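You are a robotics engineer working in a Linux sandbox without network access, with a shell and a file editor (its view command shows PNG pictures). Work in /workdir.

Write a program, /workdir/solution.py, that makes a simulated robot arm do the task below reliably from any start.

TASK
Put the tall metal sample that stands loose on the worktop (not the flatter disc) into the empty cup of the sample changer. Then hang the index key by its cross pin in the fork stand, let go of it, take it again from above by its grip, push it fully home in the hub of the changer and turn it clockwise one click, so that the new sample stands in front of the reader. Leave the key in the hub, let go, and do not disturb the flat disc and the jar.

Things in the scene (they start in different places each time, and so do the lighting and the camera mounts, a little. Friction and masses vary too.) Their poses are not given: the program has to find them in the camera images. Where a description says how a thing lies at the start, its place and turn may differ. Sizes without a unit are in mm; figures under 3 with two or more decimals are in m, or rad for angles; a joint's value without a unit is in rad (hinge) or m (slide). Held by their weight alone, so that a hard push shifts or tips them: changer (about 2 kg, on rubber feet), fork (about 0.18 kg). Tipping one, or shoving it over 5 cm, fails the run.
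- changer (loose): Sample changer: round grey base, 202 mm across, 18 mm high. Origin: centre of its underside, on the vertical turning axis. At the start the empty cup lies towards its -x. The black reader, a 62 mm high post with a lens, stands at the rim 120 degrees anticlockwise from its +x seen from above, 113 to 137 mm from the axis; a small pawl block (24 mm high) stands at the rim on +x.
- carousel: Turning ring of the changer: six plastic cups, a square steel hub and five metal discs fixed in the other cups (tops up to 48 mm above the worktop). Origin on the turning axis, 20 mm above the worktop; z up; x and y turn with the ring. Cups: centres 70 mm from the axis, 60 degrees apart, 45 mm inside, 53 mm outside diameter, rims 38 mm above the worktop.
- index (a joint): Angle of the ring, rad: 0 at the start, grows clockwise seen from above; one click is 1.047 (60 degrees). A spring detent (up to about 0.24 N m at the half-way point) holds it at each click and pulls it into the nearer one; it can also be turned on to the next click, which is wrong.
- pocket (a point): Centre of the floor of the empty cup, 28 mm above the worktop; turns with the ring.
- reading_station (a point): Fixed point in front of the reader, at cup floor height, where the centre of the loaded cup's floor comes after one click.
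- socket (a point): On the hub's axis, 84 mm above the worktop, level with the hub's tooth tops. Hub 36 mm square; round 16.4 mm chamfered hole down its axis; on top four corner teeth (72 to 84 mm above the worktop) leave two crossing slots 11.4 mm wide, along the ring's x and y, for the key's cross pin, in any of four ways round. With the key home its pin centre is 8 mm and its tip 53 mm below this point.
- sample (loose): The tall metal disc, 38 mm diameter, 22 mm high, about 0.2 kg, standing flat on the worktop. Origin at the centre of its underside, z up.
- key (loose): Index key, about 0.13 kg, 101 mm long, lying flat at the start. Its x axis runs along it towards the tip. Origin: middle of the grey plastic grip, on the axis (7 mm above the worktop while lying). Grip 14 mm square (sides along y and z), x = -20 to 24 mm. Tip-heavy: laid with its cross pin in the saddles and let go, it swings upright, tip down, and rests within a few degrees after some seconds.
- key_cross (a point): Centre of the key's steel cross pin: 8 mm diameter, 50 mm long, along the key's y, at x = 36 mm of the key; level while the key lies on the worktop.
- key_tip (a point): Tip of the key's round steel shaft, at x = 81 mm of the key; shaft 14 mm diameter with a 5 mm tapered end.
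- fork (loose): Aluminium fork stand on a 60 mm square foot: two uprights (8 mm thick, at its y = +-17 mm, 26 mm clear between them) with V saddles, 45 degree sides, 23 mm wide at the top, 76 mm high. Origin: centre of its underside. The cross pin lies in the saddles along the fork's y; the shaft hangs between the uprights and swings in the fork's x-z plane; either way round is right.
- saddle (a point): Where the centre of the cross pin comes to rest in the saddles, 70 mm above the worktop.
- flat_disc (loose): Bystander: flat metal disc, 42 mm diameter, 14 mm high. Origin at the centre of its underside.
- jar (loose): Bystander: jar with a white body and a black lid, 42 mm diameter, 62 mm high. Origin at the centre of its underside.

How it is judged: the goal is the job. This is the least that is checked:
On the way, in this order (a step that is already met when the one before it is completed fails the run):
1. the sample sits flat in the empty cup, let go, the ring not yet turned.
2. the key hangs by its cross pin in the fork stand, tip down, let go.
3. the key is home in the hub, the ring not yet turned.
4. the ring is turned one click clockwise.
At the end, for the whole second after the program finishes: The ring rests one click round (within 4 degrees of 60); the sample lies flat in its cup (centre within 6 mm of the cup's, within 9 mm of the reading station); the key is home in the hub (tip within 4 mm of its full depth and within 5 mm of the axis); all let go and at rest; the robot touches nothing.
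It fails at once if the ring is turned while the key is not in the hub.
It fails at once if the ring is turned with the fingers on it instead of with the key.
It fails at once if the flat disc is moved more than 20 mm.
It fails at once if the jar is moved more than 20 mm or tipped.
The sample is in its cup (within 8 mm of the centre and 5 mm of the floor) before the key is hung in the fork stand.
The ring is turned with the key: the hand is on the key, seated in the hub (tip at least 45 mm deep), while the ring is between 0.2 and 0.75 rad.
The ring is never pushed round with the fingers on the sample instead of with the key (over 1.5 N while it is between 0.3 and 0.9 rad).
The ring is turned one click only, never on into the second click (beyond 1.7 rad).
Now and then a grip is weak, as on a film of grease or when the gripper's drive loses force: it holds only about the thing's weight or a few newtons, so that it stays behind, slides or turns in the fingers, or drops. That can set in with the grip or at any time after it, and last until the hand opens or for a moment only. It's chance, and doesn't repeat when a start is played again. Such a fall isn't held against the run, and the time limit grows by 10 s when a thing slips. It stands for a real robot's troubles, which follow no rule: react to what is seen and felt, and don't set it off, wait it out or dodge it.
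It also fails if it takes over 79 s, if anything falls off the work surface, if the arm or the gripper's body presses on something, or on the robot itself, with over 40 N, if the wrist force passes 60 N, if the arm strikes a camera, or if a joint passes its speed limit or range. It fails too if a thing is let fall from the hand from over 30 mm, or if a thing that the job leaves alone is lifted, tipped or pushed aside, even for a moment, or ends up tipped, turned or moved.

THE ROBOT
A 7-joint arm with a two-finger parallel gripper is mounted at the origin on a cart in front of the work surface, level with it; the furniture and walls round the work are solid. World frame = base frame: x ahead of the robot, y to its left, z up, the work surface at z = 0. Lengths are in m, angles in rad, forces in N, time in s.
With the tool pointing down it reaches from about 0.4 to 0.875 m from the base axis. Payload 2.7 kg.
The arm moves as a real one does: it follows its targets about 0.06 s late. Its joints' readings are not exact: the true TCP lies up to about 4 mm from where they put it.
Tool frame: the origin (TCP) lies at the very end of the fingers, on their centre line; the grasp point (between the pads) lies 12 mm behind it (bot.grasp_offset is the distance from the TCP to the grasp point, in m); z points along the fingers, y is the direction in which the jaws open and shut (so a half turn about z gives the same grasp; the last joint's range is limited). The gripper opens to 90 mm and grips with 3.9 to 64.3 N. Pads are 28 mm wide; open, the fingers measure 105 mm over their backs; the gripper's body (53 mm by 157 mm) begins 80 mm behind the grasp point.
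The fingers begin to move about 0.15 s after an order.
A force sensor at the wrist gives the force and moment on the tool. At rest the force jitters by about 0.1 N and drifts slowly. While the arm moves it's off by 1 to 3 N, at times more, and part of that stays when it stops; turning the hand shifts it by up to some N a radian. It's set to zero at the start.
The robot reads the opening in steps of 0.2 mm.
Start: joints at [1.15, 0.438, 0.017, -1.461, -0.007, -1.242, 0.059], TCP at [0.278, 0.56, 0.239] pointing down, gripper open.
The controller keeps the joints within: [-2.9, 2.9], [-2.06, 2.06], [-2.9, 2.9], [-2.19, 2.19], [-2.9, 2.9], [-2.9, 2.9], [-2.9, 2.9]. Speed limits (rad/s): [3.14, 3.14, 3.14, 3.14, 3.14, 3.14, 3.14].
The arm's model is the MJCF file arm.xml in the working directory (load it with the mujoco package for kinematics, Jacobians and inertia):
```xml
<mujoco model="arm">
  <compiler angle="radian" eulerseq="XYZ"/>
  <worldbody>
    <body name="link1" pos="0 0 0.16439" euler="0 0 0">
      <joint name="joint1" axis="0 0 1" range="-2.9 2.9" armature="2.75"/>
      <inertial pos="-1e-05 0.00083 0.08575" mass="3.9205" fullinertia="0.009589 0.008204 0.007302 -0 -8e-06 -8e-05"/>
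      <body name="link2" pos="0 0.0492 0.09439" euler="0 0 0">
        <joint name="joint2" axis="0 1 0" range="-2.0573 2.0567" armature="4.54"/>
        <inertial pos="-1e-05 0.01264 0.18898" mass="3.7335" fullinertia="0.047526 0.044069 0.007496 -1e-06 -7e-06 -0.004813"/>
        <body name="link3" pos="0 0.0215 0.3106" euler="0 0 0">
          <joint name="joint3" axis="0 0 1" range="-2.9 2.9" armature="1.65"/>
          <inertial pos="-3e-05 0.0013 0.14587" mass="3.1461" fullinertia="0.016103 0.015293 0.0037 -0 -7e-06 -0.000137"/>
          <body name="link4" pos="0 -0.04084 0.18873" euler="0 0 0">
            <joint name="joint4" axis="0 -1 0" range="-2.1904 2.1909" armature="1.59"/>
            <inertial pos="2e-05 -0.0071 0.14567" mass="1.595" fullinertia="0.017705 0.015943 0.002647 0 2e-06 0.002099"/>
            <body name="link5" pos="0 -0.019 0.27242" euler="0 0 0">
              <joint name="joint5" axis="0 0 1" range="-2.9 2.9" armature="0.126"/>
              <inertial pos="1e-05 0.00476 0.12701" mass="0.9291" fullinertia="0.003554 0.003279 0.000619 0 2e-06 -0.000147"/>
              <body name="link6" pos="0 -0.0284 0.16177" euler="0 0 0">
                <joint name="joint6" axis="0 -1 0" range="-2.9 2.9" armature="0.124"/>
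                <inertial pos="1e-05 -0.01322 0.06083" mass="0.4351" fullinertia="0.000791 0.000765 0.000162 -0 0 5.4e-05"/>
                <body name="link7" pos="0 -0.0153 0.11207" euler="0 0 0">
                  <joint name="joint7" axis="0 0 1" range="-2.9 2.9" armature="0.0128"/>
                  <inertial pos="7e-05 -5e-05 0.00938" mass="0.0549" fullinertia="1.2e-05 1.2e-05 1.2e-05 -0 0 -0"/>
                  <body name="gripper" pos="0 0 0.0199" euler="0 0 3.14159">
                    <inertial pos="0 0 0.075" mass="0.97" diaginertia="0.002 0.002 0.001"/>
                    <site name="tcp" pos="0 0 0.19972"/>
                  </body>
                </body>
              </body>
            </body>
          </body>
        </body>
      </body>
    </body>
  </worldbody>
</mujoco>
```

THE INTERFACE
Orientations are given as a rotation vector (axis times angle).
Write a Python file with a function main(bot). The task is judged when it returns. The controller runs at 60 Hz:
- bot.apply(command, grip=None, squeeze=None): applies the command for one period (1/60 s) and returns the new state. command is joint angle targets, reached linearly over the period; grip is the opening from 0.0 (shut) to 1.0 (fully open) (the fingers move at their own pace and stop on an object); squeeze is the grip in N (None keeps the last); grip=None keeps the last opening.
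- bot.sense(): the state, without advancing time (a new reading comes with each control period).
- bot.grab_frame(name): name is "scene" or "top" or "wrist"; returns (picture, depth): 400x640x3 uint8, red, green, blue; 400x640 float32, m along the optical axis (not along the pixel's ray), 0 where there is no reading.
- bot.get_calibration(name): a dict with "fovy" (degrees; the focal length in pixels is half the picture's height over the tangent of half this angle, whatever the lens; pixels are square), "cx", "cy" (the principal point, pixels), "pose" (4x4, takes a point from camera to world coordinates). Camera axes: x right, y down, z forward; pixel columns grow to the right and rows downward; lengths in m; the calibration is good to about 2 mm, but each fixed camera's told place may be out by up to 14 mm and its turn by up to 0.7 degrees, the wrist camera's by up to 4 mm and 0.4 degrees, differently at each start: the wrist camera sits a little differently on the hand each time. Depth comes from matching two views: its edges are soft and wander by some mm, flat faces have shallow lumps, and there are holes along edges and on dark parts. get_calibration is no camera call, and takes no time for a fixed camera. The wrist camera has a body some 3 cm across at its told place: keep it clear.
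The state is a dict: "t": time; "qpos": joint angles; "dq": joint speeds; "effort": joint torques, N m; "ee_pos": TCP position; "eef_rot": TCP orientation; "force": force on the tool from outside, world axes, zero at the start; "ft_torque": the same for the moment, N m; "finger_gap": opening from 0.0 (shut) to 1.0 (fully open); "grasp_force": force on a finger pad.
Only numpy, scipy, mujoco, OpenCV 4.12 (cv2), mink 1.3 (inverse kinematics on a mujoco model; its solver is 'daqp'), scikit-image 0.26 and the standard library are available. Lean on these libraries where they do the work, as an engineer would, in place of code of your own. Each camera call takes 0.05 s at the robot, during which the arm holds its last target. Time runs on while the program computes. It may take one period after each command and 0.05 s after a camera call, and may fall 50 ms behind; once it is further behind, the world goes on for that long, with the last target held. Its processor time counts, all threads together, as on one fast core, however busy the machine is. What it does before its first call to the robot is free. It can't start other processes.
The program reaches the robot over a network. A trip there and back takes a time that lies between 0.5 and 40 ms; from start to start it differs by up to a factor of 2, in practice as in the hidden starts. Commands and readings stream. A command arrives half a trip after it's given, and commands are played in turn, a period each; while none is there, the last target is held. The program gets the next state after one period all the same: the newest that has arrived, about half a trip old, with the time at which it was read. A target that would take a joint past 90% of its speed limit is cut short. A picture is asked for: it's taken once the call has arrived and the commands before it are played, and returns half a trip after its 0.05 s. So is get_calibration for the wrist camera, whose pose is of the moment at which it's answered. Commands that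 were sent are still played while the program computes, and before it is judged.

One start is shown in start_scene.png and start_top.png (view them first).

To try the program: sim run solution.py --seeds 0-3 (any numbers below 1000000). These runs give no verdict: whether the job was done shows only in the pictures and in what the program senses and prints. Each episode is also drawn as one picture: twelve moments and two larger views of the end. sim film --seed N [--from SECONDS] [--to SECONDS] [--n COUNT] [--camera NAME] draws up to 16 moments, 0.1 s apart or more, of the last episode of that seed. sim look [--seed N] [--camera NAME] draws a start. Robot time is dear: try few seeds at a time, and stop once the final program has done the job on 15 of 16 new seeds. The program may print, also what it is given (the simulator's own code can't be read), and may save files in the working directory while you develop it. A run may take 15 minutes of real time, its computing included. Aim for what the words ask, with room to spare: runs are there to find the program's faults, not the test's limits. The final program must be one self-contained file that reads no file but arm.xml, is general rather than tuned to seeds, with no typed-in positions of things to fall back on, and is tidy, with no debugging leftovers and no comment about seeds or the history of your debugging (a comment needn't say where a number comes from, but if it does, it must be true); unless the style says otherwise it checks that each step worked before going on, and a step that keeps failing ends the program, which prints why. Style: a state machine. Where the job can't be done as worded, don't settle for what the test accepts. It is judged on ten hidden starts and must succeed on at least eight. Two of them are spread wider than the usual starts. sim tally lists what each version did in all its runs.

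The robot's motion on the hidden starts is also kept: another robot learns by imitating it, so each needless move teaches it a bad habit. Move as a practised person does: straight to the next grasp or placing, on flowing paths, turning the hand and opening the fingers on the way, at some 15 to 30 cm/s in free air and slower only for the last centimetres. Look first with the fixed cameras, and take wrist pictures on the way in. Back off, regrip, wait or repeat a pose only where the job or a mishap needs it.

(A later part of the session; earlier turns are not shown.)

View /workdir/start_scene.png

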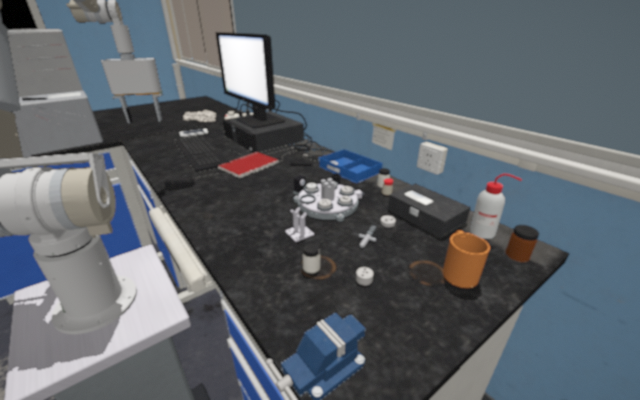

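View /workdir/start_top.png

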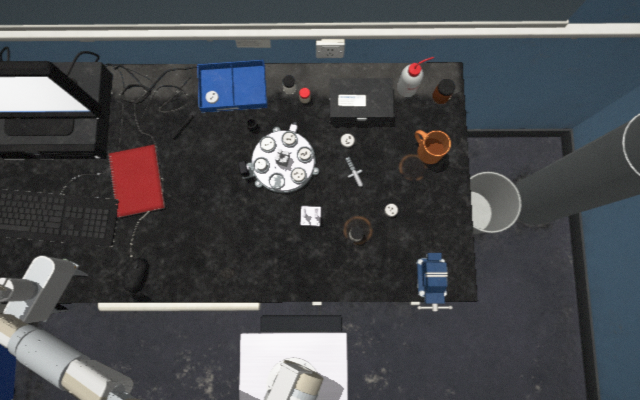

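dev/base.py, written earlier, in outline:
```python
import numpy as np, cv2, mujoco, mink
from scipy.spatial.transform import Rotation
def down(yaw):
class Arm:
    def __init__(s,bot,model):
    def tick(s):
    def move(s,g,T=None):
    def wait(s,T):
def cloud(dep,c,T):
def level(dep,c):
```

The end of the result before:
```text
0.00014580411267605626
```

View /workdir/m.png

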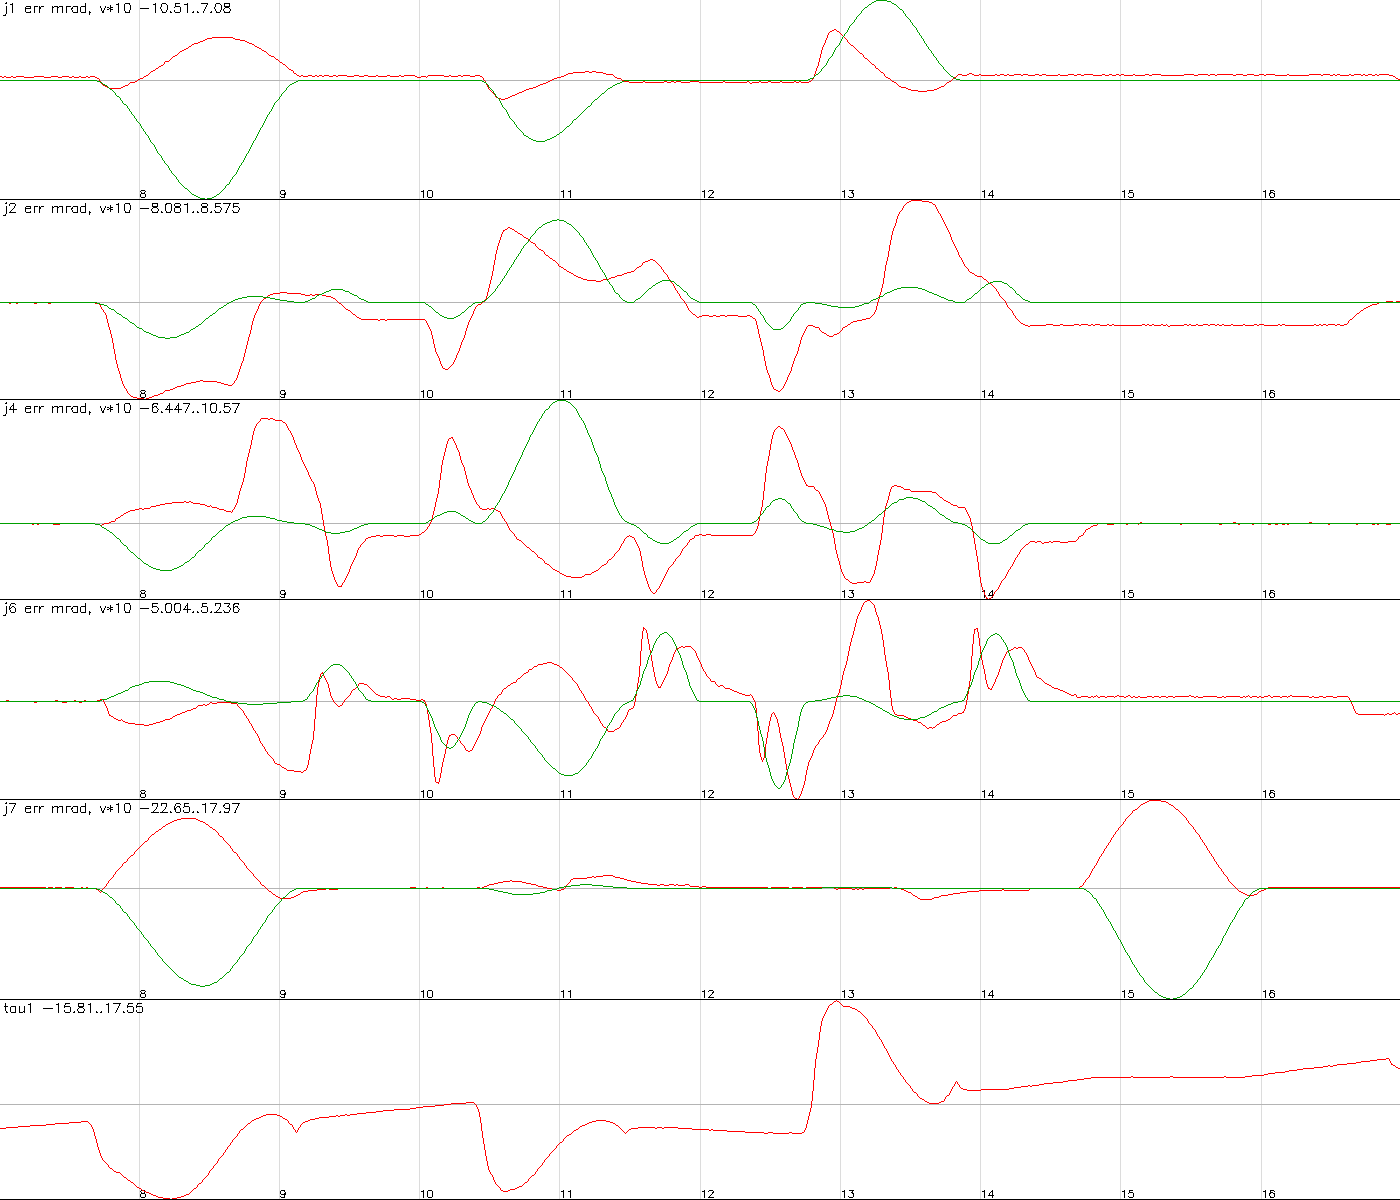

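```bash
cd /workdir; cat > dev/v9.py <<'E'
import sys; sys.path.insert(0,'dev')
from base import *
import pickle,glob
np.set_printoptions(precision=3,suppress=True,linewidth=200)
model=mujoco.MjModel.from_xml_path('arm.xml')
d=pickle.load(open(sorted(glob.glob('data/p0*'))[0],'rb'))
class B:
    def sense(s): return d['s']
    def apply(s,q,**k): Q.append(q.copy()); return None
for r in (.41,.43,.55,.72):
  for rel in (0,np.pi,-np.pi):
    Q=[]; a=Arm(B(),model); a.move([.55,0,.15,0]); Q=[]; a.move([r,0,.12,rel],2.6); a.move([r,0,.002,rel],1); Q=np.array(Q)
    T=a.cfg.get_transform_frame_to_world('tcp','site')
    print(r,round(rel,1),Q[-1],'vmax',np.abs(np.diff(Q,axis=0)).max(0)*60,'err',(T.translation()-a.pose[:3])*1e3,np.degrees(Rotation.from_matrix(T.rotation().as_matrix()@down(rel).T).as_rotvec()))
(im,dep),c=d['scene'];T,w=level(dep,c);P=cloud(dep,c,T)[dep>0]
for n,xy in (('mug',(.70,-.45)),('vise',(.33,-.43)),('box',(.85,-.2))):
    m=np.hypot(*(P[:,:2]-xy).T)<.08; print(n,np.percentile(P[m,2],99),P[m&(P[:,2]>.05)].mean(0))
E
python dev/v9.py
```

```text
0.41 0 [ 0.239  0.459 -0.193 -2.18   0.174 -0.519 -0.087] vmax [0.717 0.581 0.833 0.265 0.49  0.56  0.468] err [0.815 0.    0.095] [0.042 0.168 0.   ]
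0.41 3.1 [ 0.036  0.437  0.093 -2.18  -0.128 -0.582 -2.89 ] vmax [2.121 0.523 2.481 0.525 0.715 0.465 2.251] err [14.494  4.696  1.575] [-2.164  2.73  -1.226]
0.41 -3.1 [ 0.369  0.507 -0.361 -2.147  0.347 -0.542  2.89 ] vmax [3.033 0.552 3.535 0.482 1.16  0.598 2.28 ] err [ 0.003 -0.376 -0.401] [ 0.231 -0.039  0.098]
0.43 0 [ 0.078  0.441 -0.002 -2.18   0.002 -0.52   0.075] vmax [0.034 0.417 0.041 0.232 0.036 0.576 0.034] err [ 0.008 -0.     0.001] [ 0.     0.002 -0.   ]
0.43 3.1 [-0.034  0.436  0.155 -2.18  -0.156 -0.561 -2.89 ] vmax [1.979 0.507 2.341 0.497 0.749 0.487 2.253] err [7.433 2.378 0.554] [-1.166  1.394 -0.651]
0.43 -3.1 [ 0.362  0.532 -0.361 -2.099  0.348 -0.567  2.89 ] vmax [2.813 0.526 3.327 0.471 1.186 0.575 2.277] err [-0.003 -0.365 -0.365] [ 0.223 -0.038  0.1  ]
0.55 0 [ 0.06   0.592  0.    -1.877  0.    -0.673  0.06 ] vmax [0.    0.325 0.    0.152 0.    0.465 0.   ] err [-0.  0.  0.] [ 0.  0. -0.]
0.55 3.1 [-0.126  0.561  0.244 -1.934 -0.213 -0.67  -2.89 ] vmax [1.439 0.347 1.884 0.376 0.964 0.473 2.265] err [-0.031  0.241 -0.124] [-0.157 -0.034 -0.084]
0.55 -3.1 [ 0.327  0.691 -0.379 -1.792  0.367 -0.728  2.89 ] vmax [1.876 0.476 2.485 0.474 1.331 0.469 2.265] err [-0.04  -0.34  -0.234] [ 0.197 -0.041  0.119]
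0.72 0 [ 0.046  0.838  0.    -1.373  0.    -0.931  0.046] vmax [0.01  0.237 0.    0.342 0.    0.376 0.01 ] err [-0.  0. -0.] [ 0.  0. -0.]
0.72 3.1 [-0.15   0.804  0.318 -1.449 -0.288 -0.934 -2.89 ] vmax [1.12  0.246 1.877 0.342 1.335 0.383 2.275] err [-0.085  0.285 -0.1  ] [-0.157 -0.043 -0.131]
0.72 -3.1 [ 0.291  0.966 -0.47  -1.271  0.46  -1.009  2.89 ] vmax [1.33  0.574 2.287 0.686 1.663 0.383 2.255] err [-0.194 -0.449 -0.18 ] [ 0.214 -0.072  0.206]
mug 0.09764989460195914 [ 0.711 -0.442  0.078]
vise 0.08416119072686726 [ 0.318 -0.431  0.074]
box 0.058434431652805326 [ 0.86  -0.204  0.056]
```

```bash
cd /workdir; cat > solution.py <<'E'
"""Load the sample changer, then index it one click with the key.

A state machine (class Job) sits on three layers: perception (fixed cameras for a coarse
survey, wrist depth for the last millimetres), overlapping Cartesian strokes, and mink IK.
Lengths are in m, angles in rad, forces in N.
"""
from collections import deque, namedtuple

import cv2
import mink
import mujoco
import numpy as np
from scipy.optimize import least_squares
from scipy.spatial.transform import Rotation

cv2.setNumThreads(1)
DT = 1 / 60
MODEL = mujoco.MjModel.from_xml_path("arm.xml")

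# Things
SAMPLE_WIDTH, SAMPLE_HEIGHT = 0.038, 0.022
CUP_CIRCLE, CUP_FLOOR, CUP_RIM = 0.070, 0.028, 0.038
HUB_TOP, PIN_HOME = 0.084, 0.076
SADDLE = 0.070
KEY_WIDTH, KEY_END, KEY_PIN, KEY_TIP = 0.014, -0.020, 0.036, 0.081
KEY_ABOVE_PIN, KEY_BELOW_PIN = KEY_PIN - KEY_END, KEY_TIP - KEY_PIN
CLICK = np.pi / 3

# Hand (the flank and the top of the pads, in the tool frame, were measured with the wrist camera)
FULL_GAP = 0.090
FINGER_FLANK, PAD_TOP = 0.0128, -0.0509

# Where the fingertips hold things
SAMPLE_HOLD = 0.0125  # above the sample's underside, which keeps them clear of the cup's rim
FLAT_KEY_HOLD = 0.0025  # above the worktop
UPRIGHT_KEY_HOLD = 0.026  # above the cross pin

# Motion
SPEED, TURN_SPEED, CREEP = 0.28, 1.7, 0.035
CARRY_HEIGHT = 0.120  # of the fingertips, empty or with the sample
KEY_HEIGHT = 0.170  # of the fingertips with the key, clear of everything even when it hangs tip down
MAX_TRIES = 4

Place = namedtuple("Place", "xy yaw")


class Stuck(Exception):
    """The job cannot go on."""


class Dropped(Exception):
    """The held thing has left the fingers."""


# ---------------------------------------------------------------- geometry

def heading(angle):
    return np.array([np.cos(angle), np.sin(angle)])


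def bearing(vector):
    return np.arctan2(vector[1], vector[0])


def wrap(angle, period=2 * np.pi):
    return (angle + period / 2) % period - period / 2


def to_local(xy, place):
    """Points on the worktop, in the frame of a place."""
    c, s = heading(place.yaw)
    return (xy - place.xy) @ np.array([[c, -s], [s, c]])


def distance(points, xy):
    return np.hypot(points[..., 0] - xy[0], points[..., 1] - xy[1])


def box_distance(points, half):
    """Signed distance from a box centred on the origin."""
    q = np.abs(points) - half
    return np.linalg.norm(np.maximum(q, 0), axis=-1) + np.minimum(q.max(axis=-1), 0)


def thin(points, count):
    return points[::max(1, len(points) // count)]


def main_axis(points):
    return np.linalg.eigh(np.cov(points.T))[1][:, -1]


def tool_frame(state):
    return Rotation.from_rotvec(state["eef_rot"]).as_matrix(), np.asarray(state["ee_pos"])


# ---------------------------------------------------------------- pictures

def back_project(depth, calibration):
    """Camera-frame point of every pixel."""
    rows, columns = depth.shape
    focal = rows / 2 / np.tan(np.radians(calibration["fovy"]) / 2)
    u = ((np.arange(columns) - calibration["cx"]) / focal).astype(np.float32)
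    v = ((np.arange(rows) - calibration["cy"]) / focal).astype(np.float32)
    return cv2.merge([depth * u, depth * v[:, None], depth])


def transform(cloud, rotation, shift):
    return cv2.transform(cloud, np.c_[rotation, shift])


def fit_plane(across, value, tolerances):
    """Slopes and offset of value over `across`, shedding outliers at each tolerance."""
    terms = np.c_[across, np.ones(len(value))]
    plane = np.r_[np.zeros(terms.shape[1] - 1), np.median(value)]
    for tolerance in tolerances:
        near = np.abs(value - terms @ plane) < tolerance
        plane = np.linalg.lstsq(terms[near], value[near], rcond=None)[0]
    return plane


def in_reach(points):
    radius = np.hypot(points[..., 0], points[..., 1])
    return (radius > 0.35) & (radius < 0.9) & (points[..., 0] > 0.25)


def levelled(cloud, rotation, shift, pivot, tolerances):
    """World cloud, tilted about `pivot` and lowered until the worktop is at z = 0.

    Also returns how far it was lowered."""
    sparse = cloud[::6, ::6].reshape(-1, 3)
    sparse = sparse[sparse[:, 2] > 0] @ rotation.T + shift
    sparse = sparse[in_reach(sparse) & (np.abs(sparse[:, 2]) < 2.5 * tolerances[0])]
    if len(sparse) < 100:
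        raise Stuck("the camera does not see the worktop")
    slope_x, slope_y, level = fit_plane(sparse[:, :2] - pivot[:2], sparse[:, 2], tolerances)
    tilt = Rotation.from_rotvec([-slope_y, slope_x, 0]).as_matrix()
    return transform(cloud, tilt @ rotation, tilt @ (shift - pivot) + pivot - [0, 0, level]), level


def blobs(mask, min_pixels):
    """Connected parts of a mask, each as a tuple of pixel indices."""
    _, labels, stats, _ = cv2.connectedComponentsWithStats(mask.astype(np.uint8))
    for label, (x, y, w, h, area) in enumerate(stats):
        if label and area >= min_pixels:
            rows, columns = np.nonzero(labels[y:y + h, x:x + w] == label)
            yield rows + y, columns + x


class FixedView:
    """A picture from a fixed camera, levelled on the worktop."""

    def __init__(self, bot, name):
        picture, depth = bot.grab_frame(name)
        calibration = bot.get_calibration(name)
        pose = calibration["pose"]
        depth = np.where(depth > 0, depth, cv2.medianBlur(depth, 5))
        self.cloud, _ = levelled(back_project(depth, calibration), pose[:3, :3], pose[:3, 3],
                                 pose[:3, 3], (0.016, 0.008, 0.005))
        self.pixel_size = depth * np.tan(np.radians(calibration["fovy"]) / 2) / (len(depth) / 2)
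        self.height = cv2.medianBlur(np.ascontiguousarray(self.cloud[..., 2]), 3)
        self.valid = (depth > 0) & in_reach(self.cloud) & (self.height > -0.02)
        grey = np.minimum(np.minimum(picture[..., 0], picture[..., 1]), picture[..., 2])
        self.bright = self.valid & (grey > 2.3 * np.median(grey[self.valid & (self.height < 0.005)]))


class WristView:
    """A wrist depth picture, in the tool frame and in the world with the worktop at z = 0.

    The world points are placed relative to the TCP as the joints report it, so the joints'
    errors cancel for a target near the hand; `floor` is the worktop's height in those terms."""

    def __init__(self, depth, calibration, mount, state):
        rotation, self.tcp = tool_frame(state)
        self.local = transform(back_project(depth, calibration), mount[:3, :3], mount[:3, 3])
        kernel = np.ones((3, 3), np.uint8)
        spread = cv2.dilate(depth, kernel) - cv2.erode(np.where(depth > 0, depth, 9), kernel)
        self.sharp = (depth > 0) & (spread < 0.008)
        self.scene = self.sharp & (self.local[..., 2] > 0.006)
        self.cloud, self.floor = levelled(back_project(depth, calibration), rotation @ mount[:3, :3],
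                                          rotation @ mount[:3, 3] + self.tcp, self.tcp, (0.005, 0.002))

    def around(self, xy, radius, low, high):
        """Points between two heights, within a radius of a spot."""
        height = self.cloud[..., 2]
        points = self.cloud[self.sharp & (height > low) & (height < high)]
        return points[distance(points, xy) < radius].astype(float)


def calibrate_mount(depth, calibration, state):
    """The wrist camera's pose on the hand, corrected by its view of the open fingers."""
    rotation, tcp = tool_frame(state)
    mount = np.eye(4)
    mount[:3, :3] = rotation.T @ calibration["pose"][:3, :3]
    mount[:3, 3] = rotation.T @ (calibration["pose"][:3, 3] - tcp)
    cloud = transform(back_project(depth, calibration), mount[:3, :3], mount[:3, 3])
    x, y, z = cloud[(depth > 0) & (cloud[..., 2] < 0)].T

    pads = (z > -0.042) & (z < -0.012) & (np.abs(x) < 0.006)
    left, right = np.median(y[pads & (y > 0.035)]), np.median(y[pads & (y < -0.035)])
    middle = (left + right) / 2
    behind_pad = np.abs(y - middle) - (left - right) / 2
    flanks = (z > -0.075) & (z < -0.030) & (behind_pad > 0.0048) & (behind_pad < 0.0078)
    roll, flank = fit_plane(y[flanks] - middle, x[flanks], (0.0015, 0.0007))
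    steps = (np.abs(z - PAD_TOP) < 0.007) & (np.abs(behind_pad - 0.0015) < 0.0005)
    pad_top = np.median(z[steps & (np.abs(x - flank + FINGER_FLANK) < 0.007)])

    error = np.array([flank - FINGER_FLANK, middle, pad_top - PAD_TOP])
    if not np.linalg.norm(error) < 0.010:
        raise Stuck("the wrist camera does not see the fingers where they should be")
    unroll = Rotation.from_rotvec([0, 0, roll]).as_matrix()
    mount[:3, :3] = unroll @ mount[:3, :3]
    mount[:3, 3] = unroll @ (mount[:3, 3] - error)
    return mount


# ---------------------------------------------------------------- coarse survey (top camera)

def survey_changer(view):
    """The largest bright disc; its turn is the one that explains the reader, pawl and empty cup."""
    solid = cv2.morphologyEx((view.bright & (view.height > 0.015) & (view.height < 0.1)).astype(np.uint8),
                             cv2.MORPH_CLOSE, np.ones((7, 7), np.uint8))
    for contour in cv2.findContours(solid, cv2.RETR_EXTERNAL, cv2.CHAIN_APPROX_SIMPLE)[0]:
        cv2.drawContours(solid, [contour], 0, 1, cv2.FILLED)
    radius = cv2.distanceTransform(solid, cv2.DIST_L2, 5) * view.pixel_size
    if radius.max() < 0.07:
        raise Stuck("the changer is not in sight")
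    xy = view.cloud[radius > radius.max() - 0.006][:, :2].mean(axis=0).astype(float)
    points = view.cloud[view.valid]
    points = points[distance(points, xy) < 0.14]
    hub = points[(points[:, 2] > 0.065) & (distance(points, xy) < 0.045)]
    if len(hub) > 20:
        xy = hub[:, :2].mean(axis=0).astype(float)

    def height_at(angle, reach, size):
        heights = points[distance(points, xy + reach * heading(angle)) < size, 2]
        return heights.mean() if len(heights) else 0.0

    angles = np.radians(np.arange(0, 360, 4))
    cups = np.array([height_at(a, CUP_CIRCLE, 0.018) for a in angles])
    pawl = np.array([min(height_at(a, 0.112, 0.008), 0.024) for a in angles])
    reader = np.array([min(height_at(a, 0.125, 0.012), 0.062) for a in angles])
    sixth = len(angles) // 6
    filled = sum(np.roll(cups, -k * sixth) for k in (0, 1, 2, 4, 5))
    score = filled - 3 * np.roll(cups, -3 * sixth) + pawl + np.roll(reader, -2 * sixth)
    return Place(xy, wrap(angles[np.argmax(score)]))


def key_from_above(xy):
    """Place of a lying key from its outline: the cross pin is off-centre towards the tip."""
    centre, axis = xy.mean(axis=0), main_axis(xy)
    along, across = to_local(xy, Place(centre, bearing(axis))).T
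    arms = np.abs(across) > 0.013
    if arms.sum() < 3:
        return None
    pin = np.median(along[arms])
    towards_tip = np.sign(pin - (along.min() + along.max()) / 2)
    return Place(centre + axis * (pin - towards_tip * KEY_PIN), bearing(axis * towards_tip))


def survey_loose(view, changer):
    """Places of the fork, key and sample among the bright things that stand on the bare worktop."""
    best = {}

    def offer(name, place, *misfits):
        misfit = np.linalg.norm(misfits)
        if place is not None and misfit < best.get(name, (4.0,))[0]:
            best[name] = misfit, place

    everything = view.cloud[view.valid]
    for pixels in blobs(view.bright & (distance(view.cloud, changer.xy) > 0.106), 60):
        points = view.cloud[pixels].astype(float)
        xy, height = np.median(points[:, :2], axis=0), np.median(points[:, 2])
        if height > 0.03:
            continue
        pixel = np.median(view.pixel_size[pixels])
        size = 2 * pixel * np.sqrt(len(points) / np.pi)
        short, long = np.sort(cv2.minAreaRect(np.float32(pixels).T)[1]) * pixel
        nearby = everything[distance(everything, xy) < 0.04]
        rim = np.median(nearby[distance(nearby, xy) > 0.028, 2])
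        offer("sample", Place(xy, 0.0), (size - 0.0413) / 0.002, (long - short) / 0.006,
              (height - 0.019) / 0.003, rim / 0.004)
        offer("key", key_from_above(points[:, :2]), (size - 0.046) / 0.004, (long - 0.096) / 0.007,
              (height - 0.010) / 0.004)
        uprights = nearby[(nearby[:, 2] > 0.04) & (distance(nearby, xy) < 0.03), :2]
        if len(uprights) > 8:
            offer("fork", Place(uprights.mean(axis=0).astype(float), bearing(main_axis(uprights)) + np.pi / 2),
                  (size - 0.070) / 0.005, (long - short) / 0.010)
    return {name: place for name, (_, place) in best.items()}


# ---------------------------------------------------------------- fine fits (wrist camera)

def fit_outline(outside, guess):
    """The place that brings points seen on top faces furthest inside those faces' outline.

    `outside(place)` gives each point's signed distance from the outline."""
    def residuals(x):
        return np.logaddexp(0, outside(Place(guess.xy + x[:2] * 1e-3, guess.yaw + x[2] * 0.03)) * 1e3 + 1)

    x = least_squares(residuals, np.zeros(3), loss="cauchy", f_scale=2.0, ftol=1e-4, max_nfev=15).x
    place = Place(guess.xy + x[:2] * 1e-3, guess.yaw + x[2] * 0.03)
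    return place, np.mean(outside(place) < 0.001)


def off_teeth(xy, ring):
    return box_distance(np.abs(to_local(xy, ring)) - 0.01185, 0.00615)


def off_rims(xy, ring):
    offset = xy - ring.xy
    angle = wrap(bearing(offset.T) - ring.yaw, CLICK)
    radius = np.hypot(*offset.T)
    return np.abs(np.hypot(radius * np.cos(angle) - CUP_CIRCLE, radius * np.sin(angle)) - 0.0245) - 0.002


def find_ring(view, guess, coarse=False):
    """Axis and turn of the ring (within a quarter turn of the guess) from the hub's teeth and the cups' rims."""
    teeth = thin(view.around(guess.xy, 0.055 if coarse else 0.032, HUB_TOP - 0.003, HUB_TOP + 0.003), 400)[:, :2]
    if len(teeth) < 60:
        return None
    centre = np.median(teeth, axis=0) if coarse else guess.xy
    if coarse:
        teeth = teeth[distance(teeth, centre) < 0.04]
        centre = np.array(cv2.minAreaRect(np.float32(teeth))[0])
    rims = thin(view.around(centre, 0.1, CUP_RIM - 0.002, CUP_RIM + 0.002), 900)[:, :2]
    turns = [Place(centre, yaw) for yaw in guess.yaw + np.radians(np.arange(-90, 90, 2))]
    ring = max(turns, key=lambda r: np.mean(off_teeth(teeth[::3], r) < 0) + np.mean(off_rims(rims[::3], r) < 0))
    rims = rims[off_rims(rims, ring) < 0.002]
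    ring, share = fit_outline(lambda r: np.r_[off_teeth(teeth, r), off_rims(rims, r)], ring)
    return ring if share > 0.7 and len(rims) > 60 else None


def find_fork(view, guess):
    """The fork, from the tops of its two uprights."""
    tops = thin(view.around(guess.xy, 0.042, 0.066, 0.079), 400)[:, :2]
    if len(tops) < 60:
        return None
    fork, share = fit_outline(
        lambda f: box_distance(np.abs(to_local(tops, f)) - [0, 0.017], [0.0135, 0.004]),
        Place(np.array(cv2.minAreaRect(np.float32(tops))[0]), bearing(main_axis(tops)) + np.pi / 2))
    return fork if share > 0.8 and np.ptp(to_local(tops, fork)[:, 1]) > 0.03 else None


def loose_things(view):
    """Point sets of the separate low things in a wrist picture."""
    height = view.cloud[..., 2]
    for pixels in blobs(view.scene & (height > 0.005) & (height < 0.03), 500):
        yield view.cloud[pixels].astype(float)


def find_sample(view, near):
    """Centre of the sample's top face."""
    found = []
    for points in loose_things(view):
        top = points[np.abs(points[:, 2] - SAMPLE_HEIGHT) < 0.0025, :2]
        if len(top) > 0.6 * len(points):
            centre, radius = cv2.minEnclosingCircle(np.float32(top))
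            if abs(2 * radius - SAMPLE_WIDTH) < 0.006:
                found.append(np.r_[centre, SAMPLE_HEIGHT])
    return min(found, key=lambda top: distance(top, near), default=None)


def find_lying_key(view):
    """The key on the worktop, from its outline."""
    for points in loose_things(view):
        xy = thin(points, 600)[:, :2]
        guess = key_from_above(xy)
        if guess is None or np.percentile(points[:, 2], 95) > 0.018:
            continue

        def outside(key):
            local = to_local(xy, key)
            return np.minimum(box_distance(local - [(KEY_END + KEY_TIP) / 2, 0], [0.0505, 0.007]),
                              box_distance(local - [KEY_PIN, 0], [0.004, 0.025]))

        key, share = fit_outline(outside, guess)
        if share > 0.85 and np.ptp(to_local(xy, key)[:, 0]) > 0.08:
            return key
    return None


def find_held_pin(view):
    """Tool-frame centre of the cross pin of a key held across the jaws, from the pin's two arms."""
    points = view.local[view.sharp & (np.abs(np.abs(view.local[..., 1]) - 0.018) < 0.007)]
    x, _, z = points.T
    points = points[(np.hypot(x, z) < 0.055) & ((x > FINGER_FLANK + 0.004) | (z > 0.008))]
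    if len(points) < 30:
        return None
    surface = np.median(points, axis=0) * [1, 0, 1]
    return surface + 0.0035 * np.array([-0.25, 0, 0.97])


def find_key_top(view, xy):
    """Centre of the end face of an upright key's grip."""
    points = view.around(xy, 0.03, 0.10, min(0.16, view.tcp[2] - view.floor - 0.008))
    if len(points) < 40:
        return None
    top = points[points[:, 2] > np.percentile(points[:, 2], 90) - 0.003]
    return top.mean(axis=0)


# ---------------------------------------------------------------- motion

class Stroke:
    """A change of pose with smooth ramps and a cruise; strokes that overlap in time add up."""

    def __init__(self, start, shift, speed, turn_speed=TURN_SPEED, bow=0.0):
        cruise = max(np.linalg.norm(shift[:3]) / speed, abs(shift[3]) / turn_speed)
        self.ramp = float(np.clip(cruise, 0.18, 0.35))
        self.cruise = max(cruise, self.ramp)
        self.start, self.shift, self.bow = start, shift, bow
        self.end = start + self.cruise + self.ramp

    def at(self, time):
        def covered(t):
            u = max(t / self.ramp, 0.0)
            return self.ramp * (u ** 3 - u ** 4 / 2 if u < 1 else u - 0.5)

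        share = (covered(time - self.start) - covered(time - self.start - self.cruise)) / self.cruise
        return self.shift * share + self.bow * 4 * share * (1 - share)


def wrist_yaw(yaw, xy):
    """The equivalent of a yaw that the wrist can reach above a spot."""
    return bearing(xy) + wrap(yaw - bearing(xy) + 0.08) - 0.08


def nearest_yaw(yaw, period, current, xy, then_turn=0.0):
    """Of the yaws a period apart, the one nearest the current that leaves the wrist clear of its limits."""
    options = current + wrap(yaw - current, period) + period * np.arange(-4, 5)
    twist = options - bearing(xy)
    options = options[(np.abs(twist) < 2.6) & (np.abs(twist + then_turn) < 2.6)]
    return options[np.argmin(np.abs(options - current))]


class Arm:
    """Plays strokes of the pose (x, y, z, yaw, elbow swing) with the tool pointing down."""

    LAG = 5  # periods between a command and its showing in the state

    def __init__(self, bot):
        self.bot = bot
        self.state = bot.sense()
        self.configuration = mink.Configuration(MODEL, np.array(self.state["qpos"]))
        self.tool_task = mink.FrameTask("tcp", "site", position_cost=1.0, orientation_cost=0.3, lm_damping=1e-3)
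        self.elbow_task = mink.PostureTask(MODEL, cost=0.02 * np.eye(7)[2])
        self.limits = [mink.ConfigurationLimit(MODEL, min_distance_from_limits=0.01),
                       mink.VelocityLimit(MODEL, {MODEL.joint(j).name: 2.4 for j in range(7)})]
        rotation, tcp = tool_frame(self.state)
        self.base = np.r_[tcp, bearing(rotation[:, 0]), self.state["qpos"][2]]
        self.poses = deque([self.base.copy()] * (self.LAG + 1), self.LAG + 1)
        self.forces = deque([np.array(self.state["force"])], 4)
        self.strokes = []
        self.clock = 0.0
        self.coast = np.zeros(5)
        self.trim = np.zeros(3)
        self.trimming = True
        self.floor = 0.0  # the worktop's height as the joints report it
        self.opening, self.squeeze = FULL_GAP, 30.0
        self.held_width = None

    @property
    def goal(self):
        return self.base + sum(stroke.shift for stroke in self.strokes)

    @property
    def xy(self):
        return self.goal[:2]

    @property
    def yaw(self):
        return self.goal[3]

    @property
    def height(self):
        return self.state["ee_pos"][2] - self.floor

    @property
    def gap(self):
        return self.state["finger_gap"] * FULL_GAP

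    @property
    def force(self):
        return np.mean(self.forces, axis=0)

    def tick(self):
        """One control period."""
        self.clock += DT
        self.coast *= 0.8
        self.base = self.base + self.coast + sum(s.shift for s in self.strokes if s.end <= self.clock)
        self.strokes = [s for s in self.strokes if s.end > self.clock]
        pose = self.base + sum(s.at(self.clock) for s in self.strokes)
        self.poses.append(pose)
        if self.trimming:
            # Joint friction leaves the arm some mm off its path; integrate that away along the slow axes.
            velocity = (self.poses[-1] - self.poses[0])[:3] / (self.LAG * DT)
            speed = np.r_[[np.hypot(*velocity[:2])] * 2, abs(velocity[2])]
            weight = np.exp(-(speed / 0.05) ** 2)
            error = self.poses[0][:3] - self.state["ee_pos"]
            self.trim = np.clip(self.trim + DT * (5 * weight * error - 2 * (1 - weight) * self.trim), -0.006, 0.006)

        down = mink.SO3.from_z_radians(pose[3]) @ mink.SO3.from_x_radians(np.pi)
        self.tool_task.set_target(mink.SE3.from_rotation_and_translation(down, pose[:3] + self.trim))
        self.elbow_task.set_target(pose[4] * np.eye(7)[2])
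        velocity = mink.solve_ik(self.configuration, [self.tool_task, self.elbow_task], DT, "daqp",
                                 damping=1e-6, limits=self.limits)
        self.configuration.integrate_inplace(velocity, DT)
        self.state = self.bot.apply(self.configuration.q, grip=self.opening / FULL_GAP, squeeze=self.squeeze)
        self.forces.append(np.array(self.state["force"]))
        if self.held_width and self.gap < self.held_width - 0.005:
            self.held_width = None
            self.halt(coast=True)
            raise Dropped

    def halt(self, coast=False):
        """Drop the rest of the plan."""
        self.base, self.strokes = self.poses[-1].copy(), []
        self.coast = (self.poses[-1] - self.poses[-2]) * coast

    def plan(self, xy=None, height=None, yaw=None, speed=SPEED, turn_speed=TURN_SPEED, start=None):
        """Add a stroke from the end of the plan so far to a new goal."""
        origin = self.goal
        goal = origin.copy()
        if xy is not None:
            goal[:2] = xy
        if height is not None:
            goal[2] = height + self.floor
        if yaw is not None:
            goal[3] = yaw
        # Near the last joint's limits the elbow swings out to supply the rest of the yaw.
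        twist = goal[3] - bearing(goal)
        goal[4] = 1.3 * (max(twist - 2.8, 0) + min(twist + 2.7, 0))
        # A long move bows outwards where its chord would cut inside the arm's reach.
        middle = (origin + goal)[:2] / 2
        inside = min(0.45, (np.hypot(*origin[:2]) + np.hypot(*goal[:2])) / 2) - np.hypot(*middle)
        bow = np.r_[heading(bearing(middle)) * 1.3 * max(inside, 0), 0, 0, 0]
        stroke = Stroke(self.clock if start is None else start, goal - origin, speed, turn_speed, bow)
        self.strokes.append(stroke)
        return stroke

    def play(self, until=None):
        """Play the plan out; True if `until` cut it short."""
        while self.strokes:
            self.tick()
            if until and until():
                return True
        return False

    def wait(self, seconds, until=None):
        for _ in range(round(seconds / DT)):
            self.tick()
            if until and until():
                return True
        return False

    def travel(self, xy, height, yaw, clear=0.06, opening=None):
        """Rise, and from the height `clear` on cross over to a spot, turning and setting the fingers on the way."""
        if self.goal[2] - self.floor < height - 0.005:
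            self.plan(height=height)
            self.play(until=lambda: self.poses[-1][2] - self.floor > clear)
        self.plan(xy, height, yaw)
        if opening is not None:
            self.wait(0.15)
            self.opening = opening
        self.play()

    def lower(self, xy, height, yaw, slow=0.010, limit=6.0):
        """Line up and go down, slowly for the last stretch; False if something is in the way."""
        rest = self.force
        fast = self.plan(height=min(height + slow, self.goal[2] - self.floor), speed=0.2, start=self.clock + 0.05)
        self.plan(xy, yaw=yaw, speed=0.12)
        self.plan(height=height, speed=CREEP, start=fast.end - fast.ramp / 2)

        def blocked():
            return self.force[2] - rest[2] > limit

        if self.play(blocked) or self.wait(0.07, blocked):
            self.relax()
            return False
        return True

    def relax(self):
        """Stop pressing: make the hand's present height the goal."""
        self.halt()
        self.base[2], self.trim[2] = self.state["ee_pos"][2], 0.0

    def grasp(self, width, squeeze):
        """Close the fingers; True if they stop on something of this width."""
        self.opening, self.squeeze, self.trimming = 0.0, squeeze, False
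        self.wait(1.0, until=lambda: self.state["grasp_force"] > 0.7 * squeeze or self.gap < width - 0.005)
        self.trimming = True
        self.held_width = self.gap if abs(self.gap - width) < 0.004 else None
        return self.held_width is not None

    def release(self, opening):
        self.held_width, self.opening = None, opening
        self.wait(0.8, until=lambda: self.gap > opening - 0.003)
        self.trimming = True


# ---------------------------------------------------------------- the job

class Job:
    """Each state does one step, checks it, and returns the next state (None when done)."""

    def __init__(self, bot):
        self.bot = bot
        self.arm = Arm(bot)
        self.ring = self.fork = self.key = self.sample = None
        self.ring_is_coarse = True
        self.obstacles = self.calibration = self.mount = None

    def run(self):
        state, tries = self.survey, {}
        while state:
            name = state.__name__
            tries[name] = tries.get(name, 0) + 1
            if tries[name] > MAX_TRIES:
                raise Stuck(f"step {name} keeps failing")
            print(f"{self.arm.state['t']:5.1f} s  {name}")
            state = state()

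    def look(self):
        _, depth = self.bot.grab_frame("wrist")
        view = WristView(depth, self.calibration, self.mount, self.bot.sense())
        self.arm.floor = view.floor
        return view

    @property
    def cup(self):
        return self.ring.xy - CUP_CIRCLE * heading(self.ring.yaw)

    def survey(self):
        top = FixedView(self.bot, "top")
        self.ring = survey_changer(top)
        found = survey_loose(top, self.ring)
        for name in ("sample", "key", "fork"):
            if name not in found:
                raise Stuck(f"the {name} is not in sight")
        self.sample, self.key, self.fork = found["sample"], found["key"], found["fork"]
        self.obstacles = top.cloud[top.valid & (top.height > 0.010)]
        _, depth = self.bot.grab_frame("wrist")
        self.calibration = self.bot.get_calibration("wrist")
        self.mount = calibrate_mount(depth, self.calibration, self.bot.sense())
        return self.pick_sample

    def sample_yaw(self):
        """The yaw that needs least turning among those that leave the hand room round the sample."""
        xy = self.sample.xy
        reach = distance(self.obstacles, xy)
        near = self.obstacles[(reach > 0.027) & (reach < 0.11)]

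        def cost(yaw):
            local = to_local(near[:, :2], Place(xy, yaw))
            half = np.where(near[:, 2:] > 0.085, [0.027, 0.079], [0.014, 0.036])
            room = box_distance(local, half).min(initial=0.015)
            return 0.3 * abs(yaw - self.arm.yaw) + abs(yaw - self.ring.yaw) - 200 * room

        return min(bearing(xy) + np.radians(np.arange(-120, 121, 10)), key=cost)

    def pick_sample(self):
        arm = self.arm
        arm.travel(self.sample.xy, CARRY_HEIGHT - 0.015, self.sample_yaw(), opening=0.052)
        top = find_sample(self.look(), self.sample.xy)
        if top is None:
            raise Stuck("no sample")
        offset = top[:2] - self.sample.xy
        self.ring, self.key, self.fork = (Place(p.xy + offset, p.yaw) for p in (self.ring, self.key, self.fork))
        if arm.lower(top[:2], top[2] - SAMPLE_HEIGHT + SAMPLE_HOLD, arm.yaw) and arm.grasp(SAMPLE_WIDTH, 40):
            return self.place_sample
        raise Stuck("grasp sample")

    def place_sample(self):
        arm = self.arm
        towards_key = wrist_yaw(self.key.yaw, self.key.xy)
        yaw = np.clip((arm.yaw + towards_key) / 2, self.ring.yaw - 0.7, self.ring.yaw + 0.7)
        arm.travel(self.cup, CARRY_HEIGHT, yaw)
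        self.ring = find_ring(self.look(), self.ring, True)
        print(self.ring)
        print(arm.lower(self.cup, CUP_FLOOR + SAMPLE_HOLD + 0.0003, arm.yaw, slow=0.016))
        arm.release(0.048)
        self.look()
        return self.pick_key

    def pick_key(self):
        arm = self.arm
        arm.travel(self.key.xy, CARRY_HEIGHT - 0.015, wrist_yaw(self.key.yaw, self.key.xy), opening=0.030)
        self.key = find_lying_key(self.look())
        print(self.key)
        if arm.lower(self.key.xy + 0.002 * heading(self.key.yaw), FLAT_KEY_HOLD,
                     arm.yaw + wrap(self.key.yaw - arm.yaw)) and arm.grasp(KEY_WIDTH, 50):
            return self.hang_key
        raise Stuck("grasp key")

    def hang_key(self):
        arm = self.arm
        yaw = nearest_yaw(self.fork.yaw, np.pi, arm.yaw, self.fork.xy)
        arm.travel(self.fork.xy - 0.038 * heading(yaw), KEY_HEIGHT - 0.01, yaw)
        view = self.look()
        pin, self.fork = find_held_pin(view), find_fork(view, self.fork)
        print(pin, self.fork)
        yaw += wrap(self.fork.yaw - yaw, np.pi)
        print(arm.lower(self.fork.xy - pin[0] * heading(yaw), SADDLE + pin[2] + 0.001, yaw))
        self.look()
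        arm.release(0.036)
        return self.regrip_key

    def regrip_key(self):
        arm = self.arm
        yaw = nearest_yaw(self.fork.yaw + np.pi / 2, np.pi, arm.yaw, self.fork.xy)
        arm.travel(self.fork.xy, 0.155, yaw, clear=0.125, opening=0.044)
        for i in range(30):
            top = find_key_top(self.look(), self.fork.xy)
            print(arm.state["t"], top if top is None else (to_local(top[:2], self.fork) * 1e3, top[2]))
            arm.wait(0.05)
        xy = self.fork.xy + heading(self.fork.yaw + np.pi / 2) * to_local(top[:2], self.fork)[1]
        if arm.lower(xy, SADDLE + UPRIGHT_KEY_HOLD, yaw) and arm.grasp(KEY_WIDTH, 60):
            return self.insert_key
        raise Stuck("regrip key")

    def insert_key(self):
        arm = self.arm
        yaw = nearest_yaw(self.ring.yaw, np.pi / 2, arm.yaw, self.ring.xy, -CLICK)
        arm.travel(self.ring.xy, KEY_HEIGHT, yaw, clear=0.145)
        self.ring = find_ring(self.look(), self.ring)
        print(self.ring)
        yaw += wrap(self.ring.yaw - yaw, np.pi / 2)
        print(arm.lower(self.ring.xy, PIN_HOME + UPRIGHT_KEY_HOLD - 0.002, yaw, slow=0.065, limit=15), arm.height)
        self.look()
        return self.turn_ring

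    def turn_ring(self):
        arm = self.arm
        arm.trimming = False
        arm.plan(yaw=arm.yaw - CLICK - 0.04, turn_speed=1.0)
        arm.play()
        arm.release(0.034)
        print(find_ring(self.look(), Place(self.ring.xy, self.ring.yaw - CLICK)))
        arm.plan(height=0.16)
        arm.play()
        print(find_key_top(self.look(), self.ring.xy))


def main(bot):
    try:
        Job(bot).run()
    except Stuck as reason:
        print(f"Stopped: {reason}")
E
cat > dev/rec.py <<'E'
"""Dev wrapper: records what solution.py senses."""
import sys,os,pickle,time,traceback,json
sys.path.insert(0,'/workdir')
import numpy as np
import solution
np.set_printoptions(precision=4,suppress=True,linewidth=200)
FAULT=json.load(open('/workdir/dev/fault.json')) if os.path.exists('/workdir/dev/fault.json') else None
class Rec:
    def __init__(s,bot): s.bot=bot; s.log=[]; s.shots=[]; s.cal={}; s.grasp_offset=bot.grasp_offset; s.t0=None; s.job=None
    def apply(s,q,grip=None,squeeze=None):
        if FAULT:
            f=sys._getframe(); names=[]
            while f: names.append(f.f_code.co_name); f=f.f_back
            t=s.log[-1][0]['t'] if s.log else 0
            if s.t0 is None and FAULT['state'] in names: s.t0=t
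            if s.t0 is not None and 0<=t-s.t0-FAULT['after']<FAULT['dur'] and grip==0:
                grip,squeeze=FAULT.get('grip',0)/90,FAULT.get('squeeze',squeeze)
        st=s.bot.apply(q,grip=grip,squeeze=squeeze)
        a=sys._getframe(1).f_locals['self']
        s.log.append((st,np.array(q),grip,a.poses[-1].copy(),a.trim.copy(),a.floor)); return st
    def sense(s): return s.bot.sense()
    def grab_frame(s,n):
        f=s.bot.grab_frame(n); fr=sys._getframe(2); s.shots.append((n,f,s.bot.sense(),fr.f_code.co_name)); return f
    def get_calibration(s,n):
        s.cal[n]=s.bot.get_calibration(n); return s.cal[n]
def main(bot):
    r=Rec(bot)
    try: solution.main(r)
    except Exception: traceback.print_exc(file=sys.stdout)
    name='data/r_%06d.pkl'%(time.time()*100%1e6); print('saved',name)
    pickle.dump((r.log,r.shots,r.cal),open(name,'wb'))
E
cat > dev/t_survey.py <<'E'
import sys; sys.path.insert(0,'.')
from solution import *
import pickle,glob,time
np.set_printoptions(precision=3,suppress=True,linewidth=200)
ims=[]
for f in sorted(glob.glob('data/p0*')):
    d=pickle.load(open(f,'rb'))
    class B:
        def grab_frame(s,n): return d[n][0]
        def get_calibration(s,n): return d[n][1]
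    t0=time.process_time(); v=FixedView(B(),'top'); t1=time.process_time(); ch=survey_changer(v); t2=time.process_time(); o=survey_loose(v,ch); t3=time.process_time()
    m=calibrate_mount(d['wrist'][0][1],d['wrist'][1],d['s']); t4=time.process_time()
    print(np.diff([t0,t1,t2,t3,t4]),m[:3,3]*1e3,list(o))
    im=d['top'][0][0][...,::-1].copy(); im=cv2.resize(im,None,fx=1,fy=1)
    def px(xy):
        e=distance(v.cloud,xy)+(~v.valid); return np.unravel_index(np.argmin(e),e.shape)[::-1]
    for n,p in dict(o,ch=ch).items(): cv2.arrowedLine(im,tuple(map(int,px(p.xy))),tuple(map(int,px(p.xy+(.12 if n!='sample' else .02)*heading(p.yaw)))),(0,0,255),1)
    ims.append(im[90:310,140:480])
cv2.imwrite('m.png',np.vstack([np.hstack(ims[i:i+4]) for i in range(0,20,4)]))
for f in sorted(glob.glob('data/p1*')):
    shots,log=pickle.load(open(f,'rb')); _,(im,dep),c,s,_=shots[2]; m=calibrate_mount(dep,c,s)
    for tag,(im,dep),c,s,_ in shots[3:]:
        t0=time.process_time(); v=WristView(dep,c,m,s); t1=time.process_time(); xy=s['ee_pos'][:2]
        r={'changer':lambda:find_ring(v,Place(xy,0),True),'fork':lambda:find_fork(v,Place(xy,0)),'key':lambda:find_lying_key(v)}.get(tag[:-1],lambda:find_sample(v,xy))()
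        print(tag,'%.4f'%v.floor,r if r is None else (r[0]*1e3,np.degrees(r[1])) if len(r)==2 else r*1e3,'%.3f %.3f'%(t1-t0,time.process_time()-t1))
E
python dev/t_survey.py
```

View /workdir/m.png

```text
[0.01  0.021 0.009 0.003] [  69.3     -0.037 -180.168] ['sample', 'key', 'fork']
[0.006 0.02  0.008 0.002] [  70.529   -3.541 -180.994] ['sample', 'key', 'fork']
[0.006 0.019 0.008 0.002] [  67.658   -2.841 -179.275] ['key', 'fork', 'sample']
[0.005 0.02  0.008 0.002] [  69.808   -3.927 -179.041] ['key', 'fork', 'sample']
[0.005 0.019 0.009 0.003] [  64.865   -4.141 -181.781] ['key', 'sample', 'fork']
[0.005 0.019 0.008 0.003] [  66.761   -2.444 -183.31 ] ['sample', 'key', 'fork']
[0.005 0.019 0.008 0.003] [  67.929   -3.79  -177.513] ['key', 'fork', 'sample']
[0.005 0.02  0.008 0.002] [  67.916   -1.358 -179.559] ['sample', 'key', 'fork']
[0.005 0.019 0.008 0.002] [  67.725   -4.397 -179.24 ] ['sample', 'key', 'fork']
[0.005 0.02  0.008 0.002] [  68.74    -1.482 -179.568] ['sample', 'key', 'fork']
[0.005 0.019 0.008 0.003] [  69.883   -0.053 -182.252] ['key', 'fork', 'sample']
[0.005 0.019 0.008 0.002] [  70.85    -4.133 -182.218] ['sample', 'key', 'fork']
[0.005 0.019 0.008 0.002] [  69.43    -3.613 -179.713] ['sample', 'key', 'fork']
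[0.006 0.019 0.008 0.003] [  66.429   -2.457 -177.842] ['key', 'fork', 'sample']
[0.005 0.019 0.008 0.002] [  67.938   -4.979 -179.011] ['sample', 'key', 'fork']
[0.005 0.02  0.008 0.003] [  67.222    0.788 -177.955] ['key', 'fork', 'sample']
[0.005 0.019 0.009 0.002] [  65.541   -2.509 -177.988] ['key', 'fork', 'sample']
[0.005 0.019 0.008 0.002] [  69.897   -3.615 -177.323] ['key', 'fork', 'sample']
[0.005 0.018 0.008 0.004] [  69.922   -2.201 -178.256] ['sample', 'key', 'fork']
[0.005 0.018 0.008 0.002] [  68.694   -0.917 -180.156] ['key', 'fork', 'sample']
changer0 0.0028 (array([469.768, 222.754]), np.float64(30.763742688715176)) 0.003 0.015
changer1 0.0028 (array([471.187, 222.301]), np.float64(31.027248790835532)) 0.003 0.015
changer2 0.0028 (array([470.309, 224.232]), np.float64(30.917760122457807)) 0.003 0.015
fork0 0.0024 (array([ 410.303, -149.341]), np.float64(173.6699248944605)) 0.003 0.005
key0 0.0036 (array([ 558.997, -359.903]), np.float64(-121.71378280437732)) 0.003 0.010
sample0 0.0037 [ 668.761 -145.992   22.   ] 0.003 0.002
sample1 0.0037 [ 669.62  -147.604   22.   ] 0.003 0.001
half 0.0037 [ 669.469 -147.315   22.   ] 0.003 0.002
shut 0.0037 [ 669.697 -147.094   22.   ] 0.003 0.002
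changer0 0.0037 (array([605.027, 125.694]), np.float64(-33.12633889694935)) 0.003 0.014
changer1 0.0038 (array([605.84 , 125.177]), np.float64(-32.877181976008735)) 0.003 0.015
changer2 0.0038 (array([605.775, 126.664]), np.float64(-33.19144976684532)) 0.003 0.014
fork0 0.0030 (array([486.371, -50.54 ]), np.float64(193.01019597813496)) 0.003 0.005
key0 0.0041 (array([704.265, -94.245]), np.float64(107.52456571713688)) 0.003 0.008
sample0 0.0035 [ 447.36  -391.883   22.   ] 0.003 0.002
sample1 0.0035 [ 446.203 -392.923   22.   ] 0.003 0.002
half 0.0035 [ 446.719 -393.491   22.   ] 0.003 0.002
shut 0.0036 [ 446.31  -393.168   22.   ] 0.003 0.002
```

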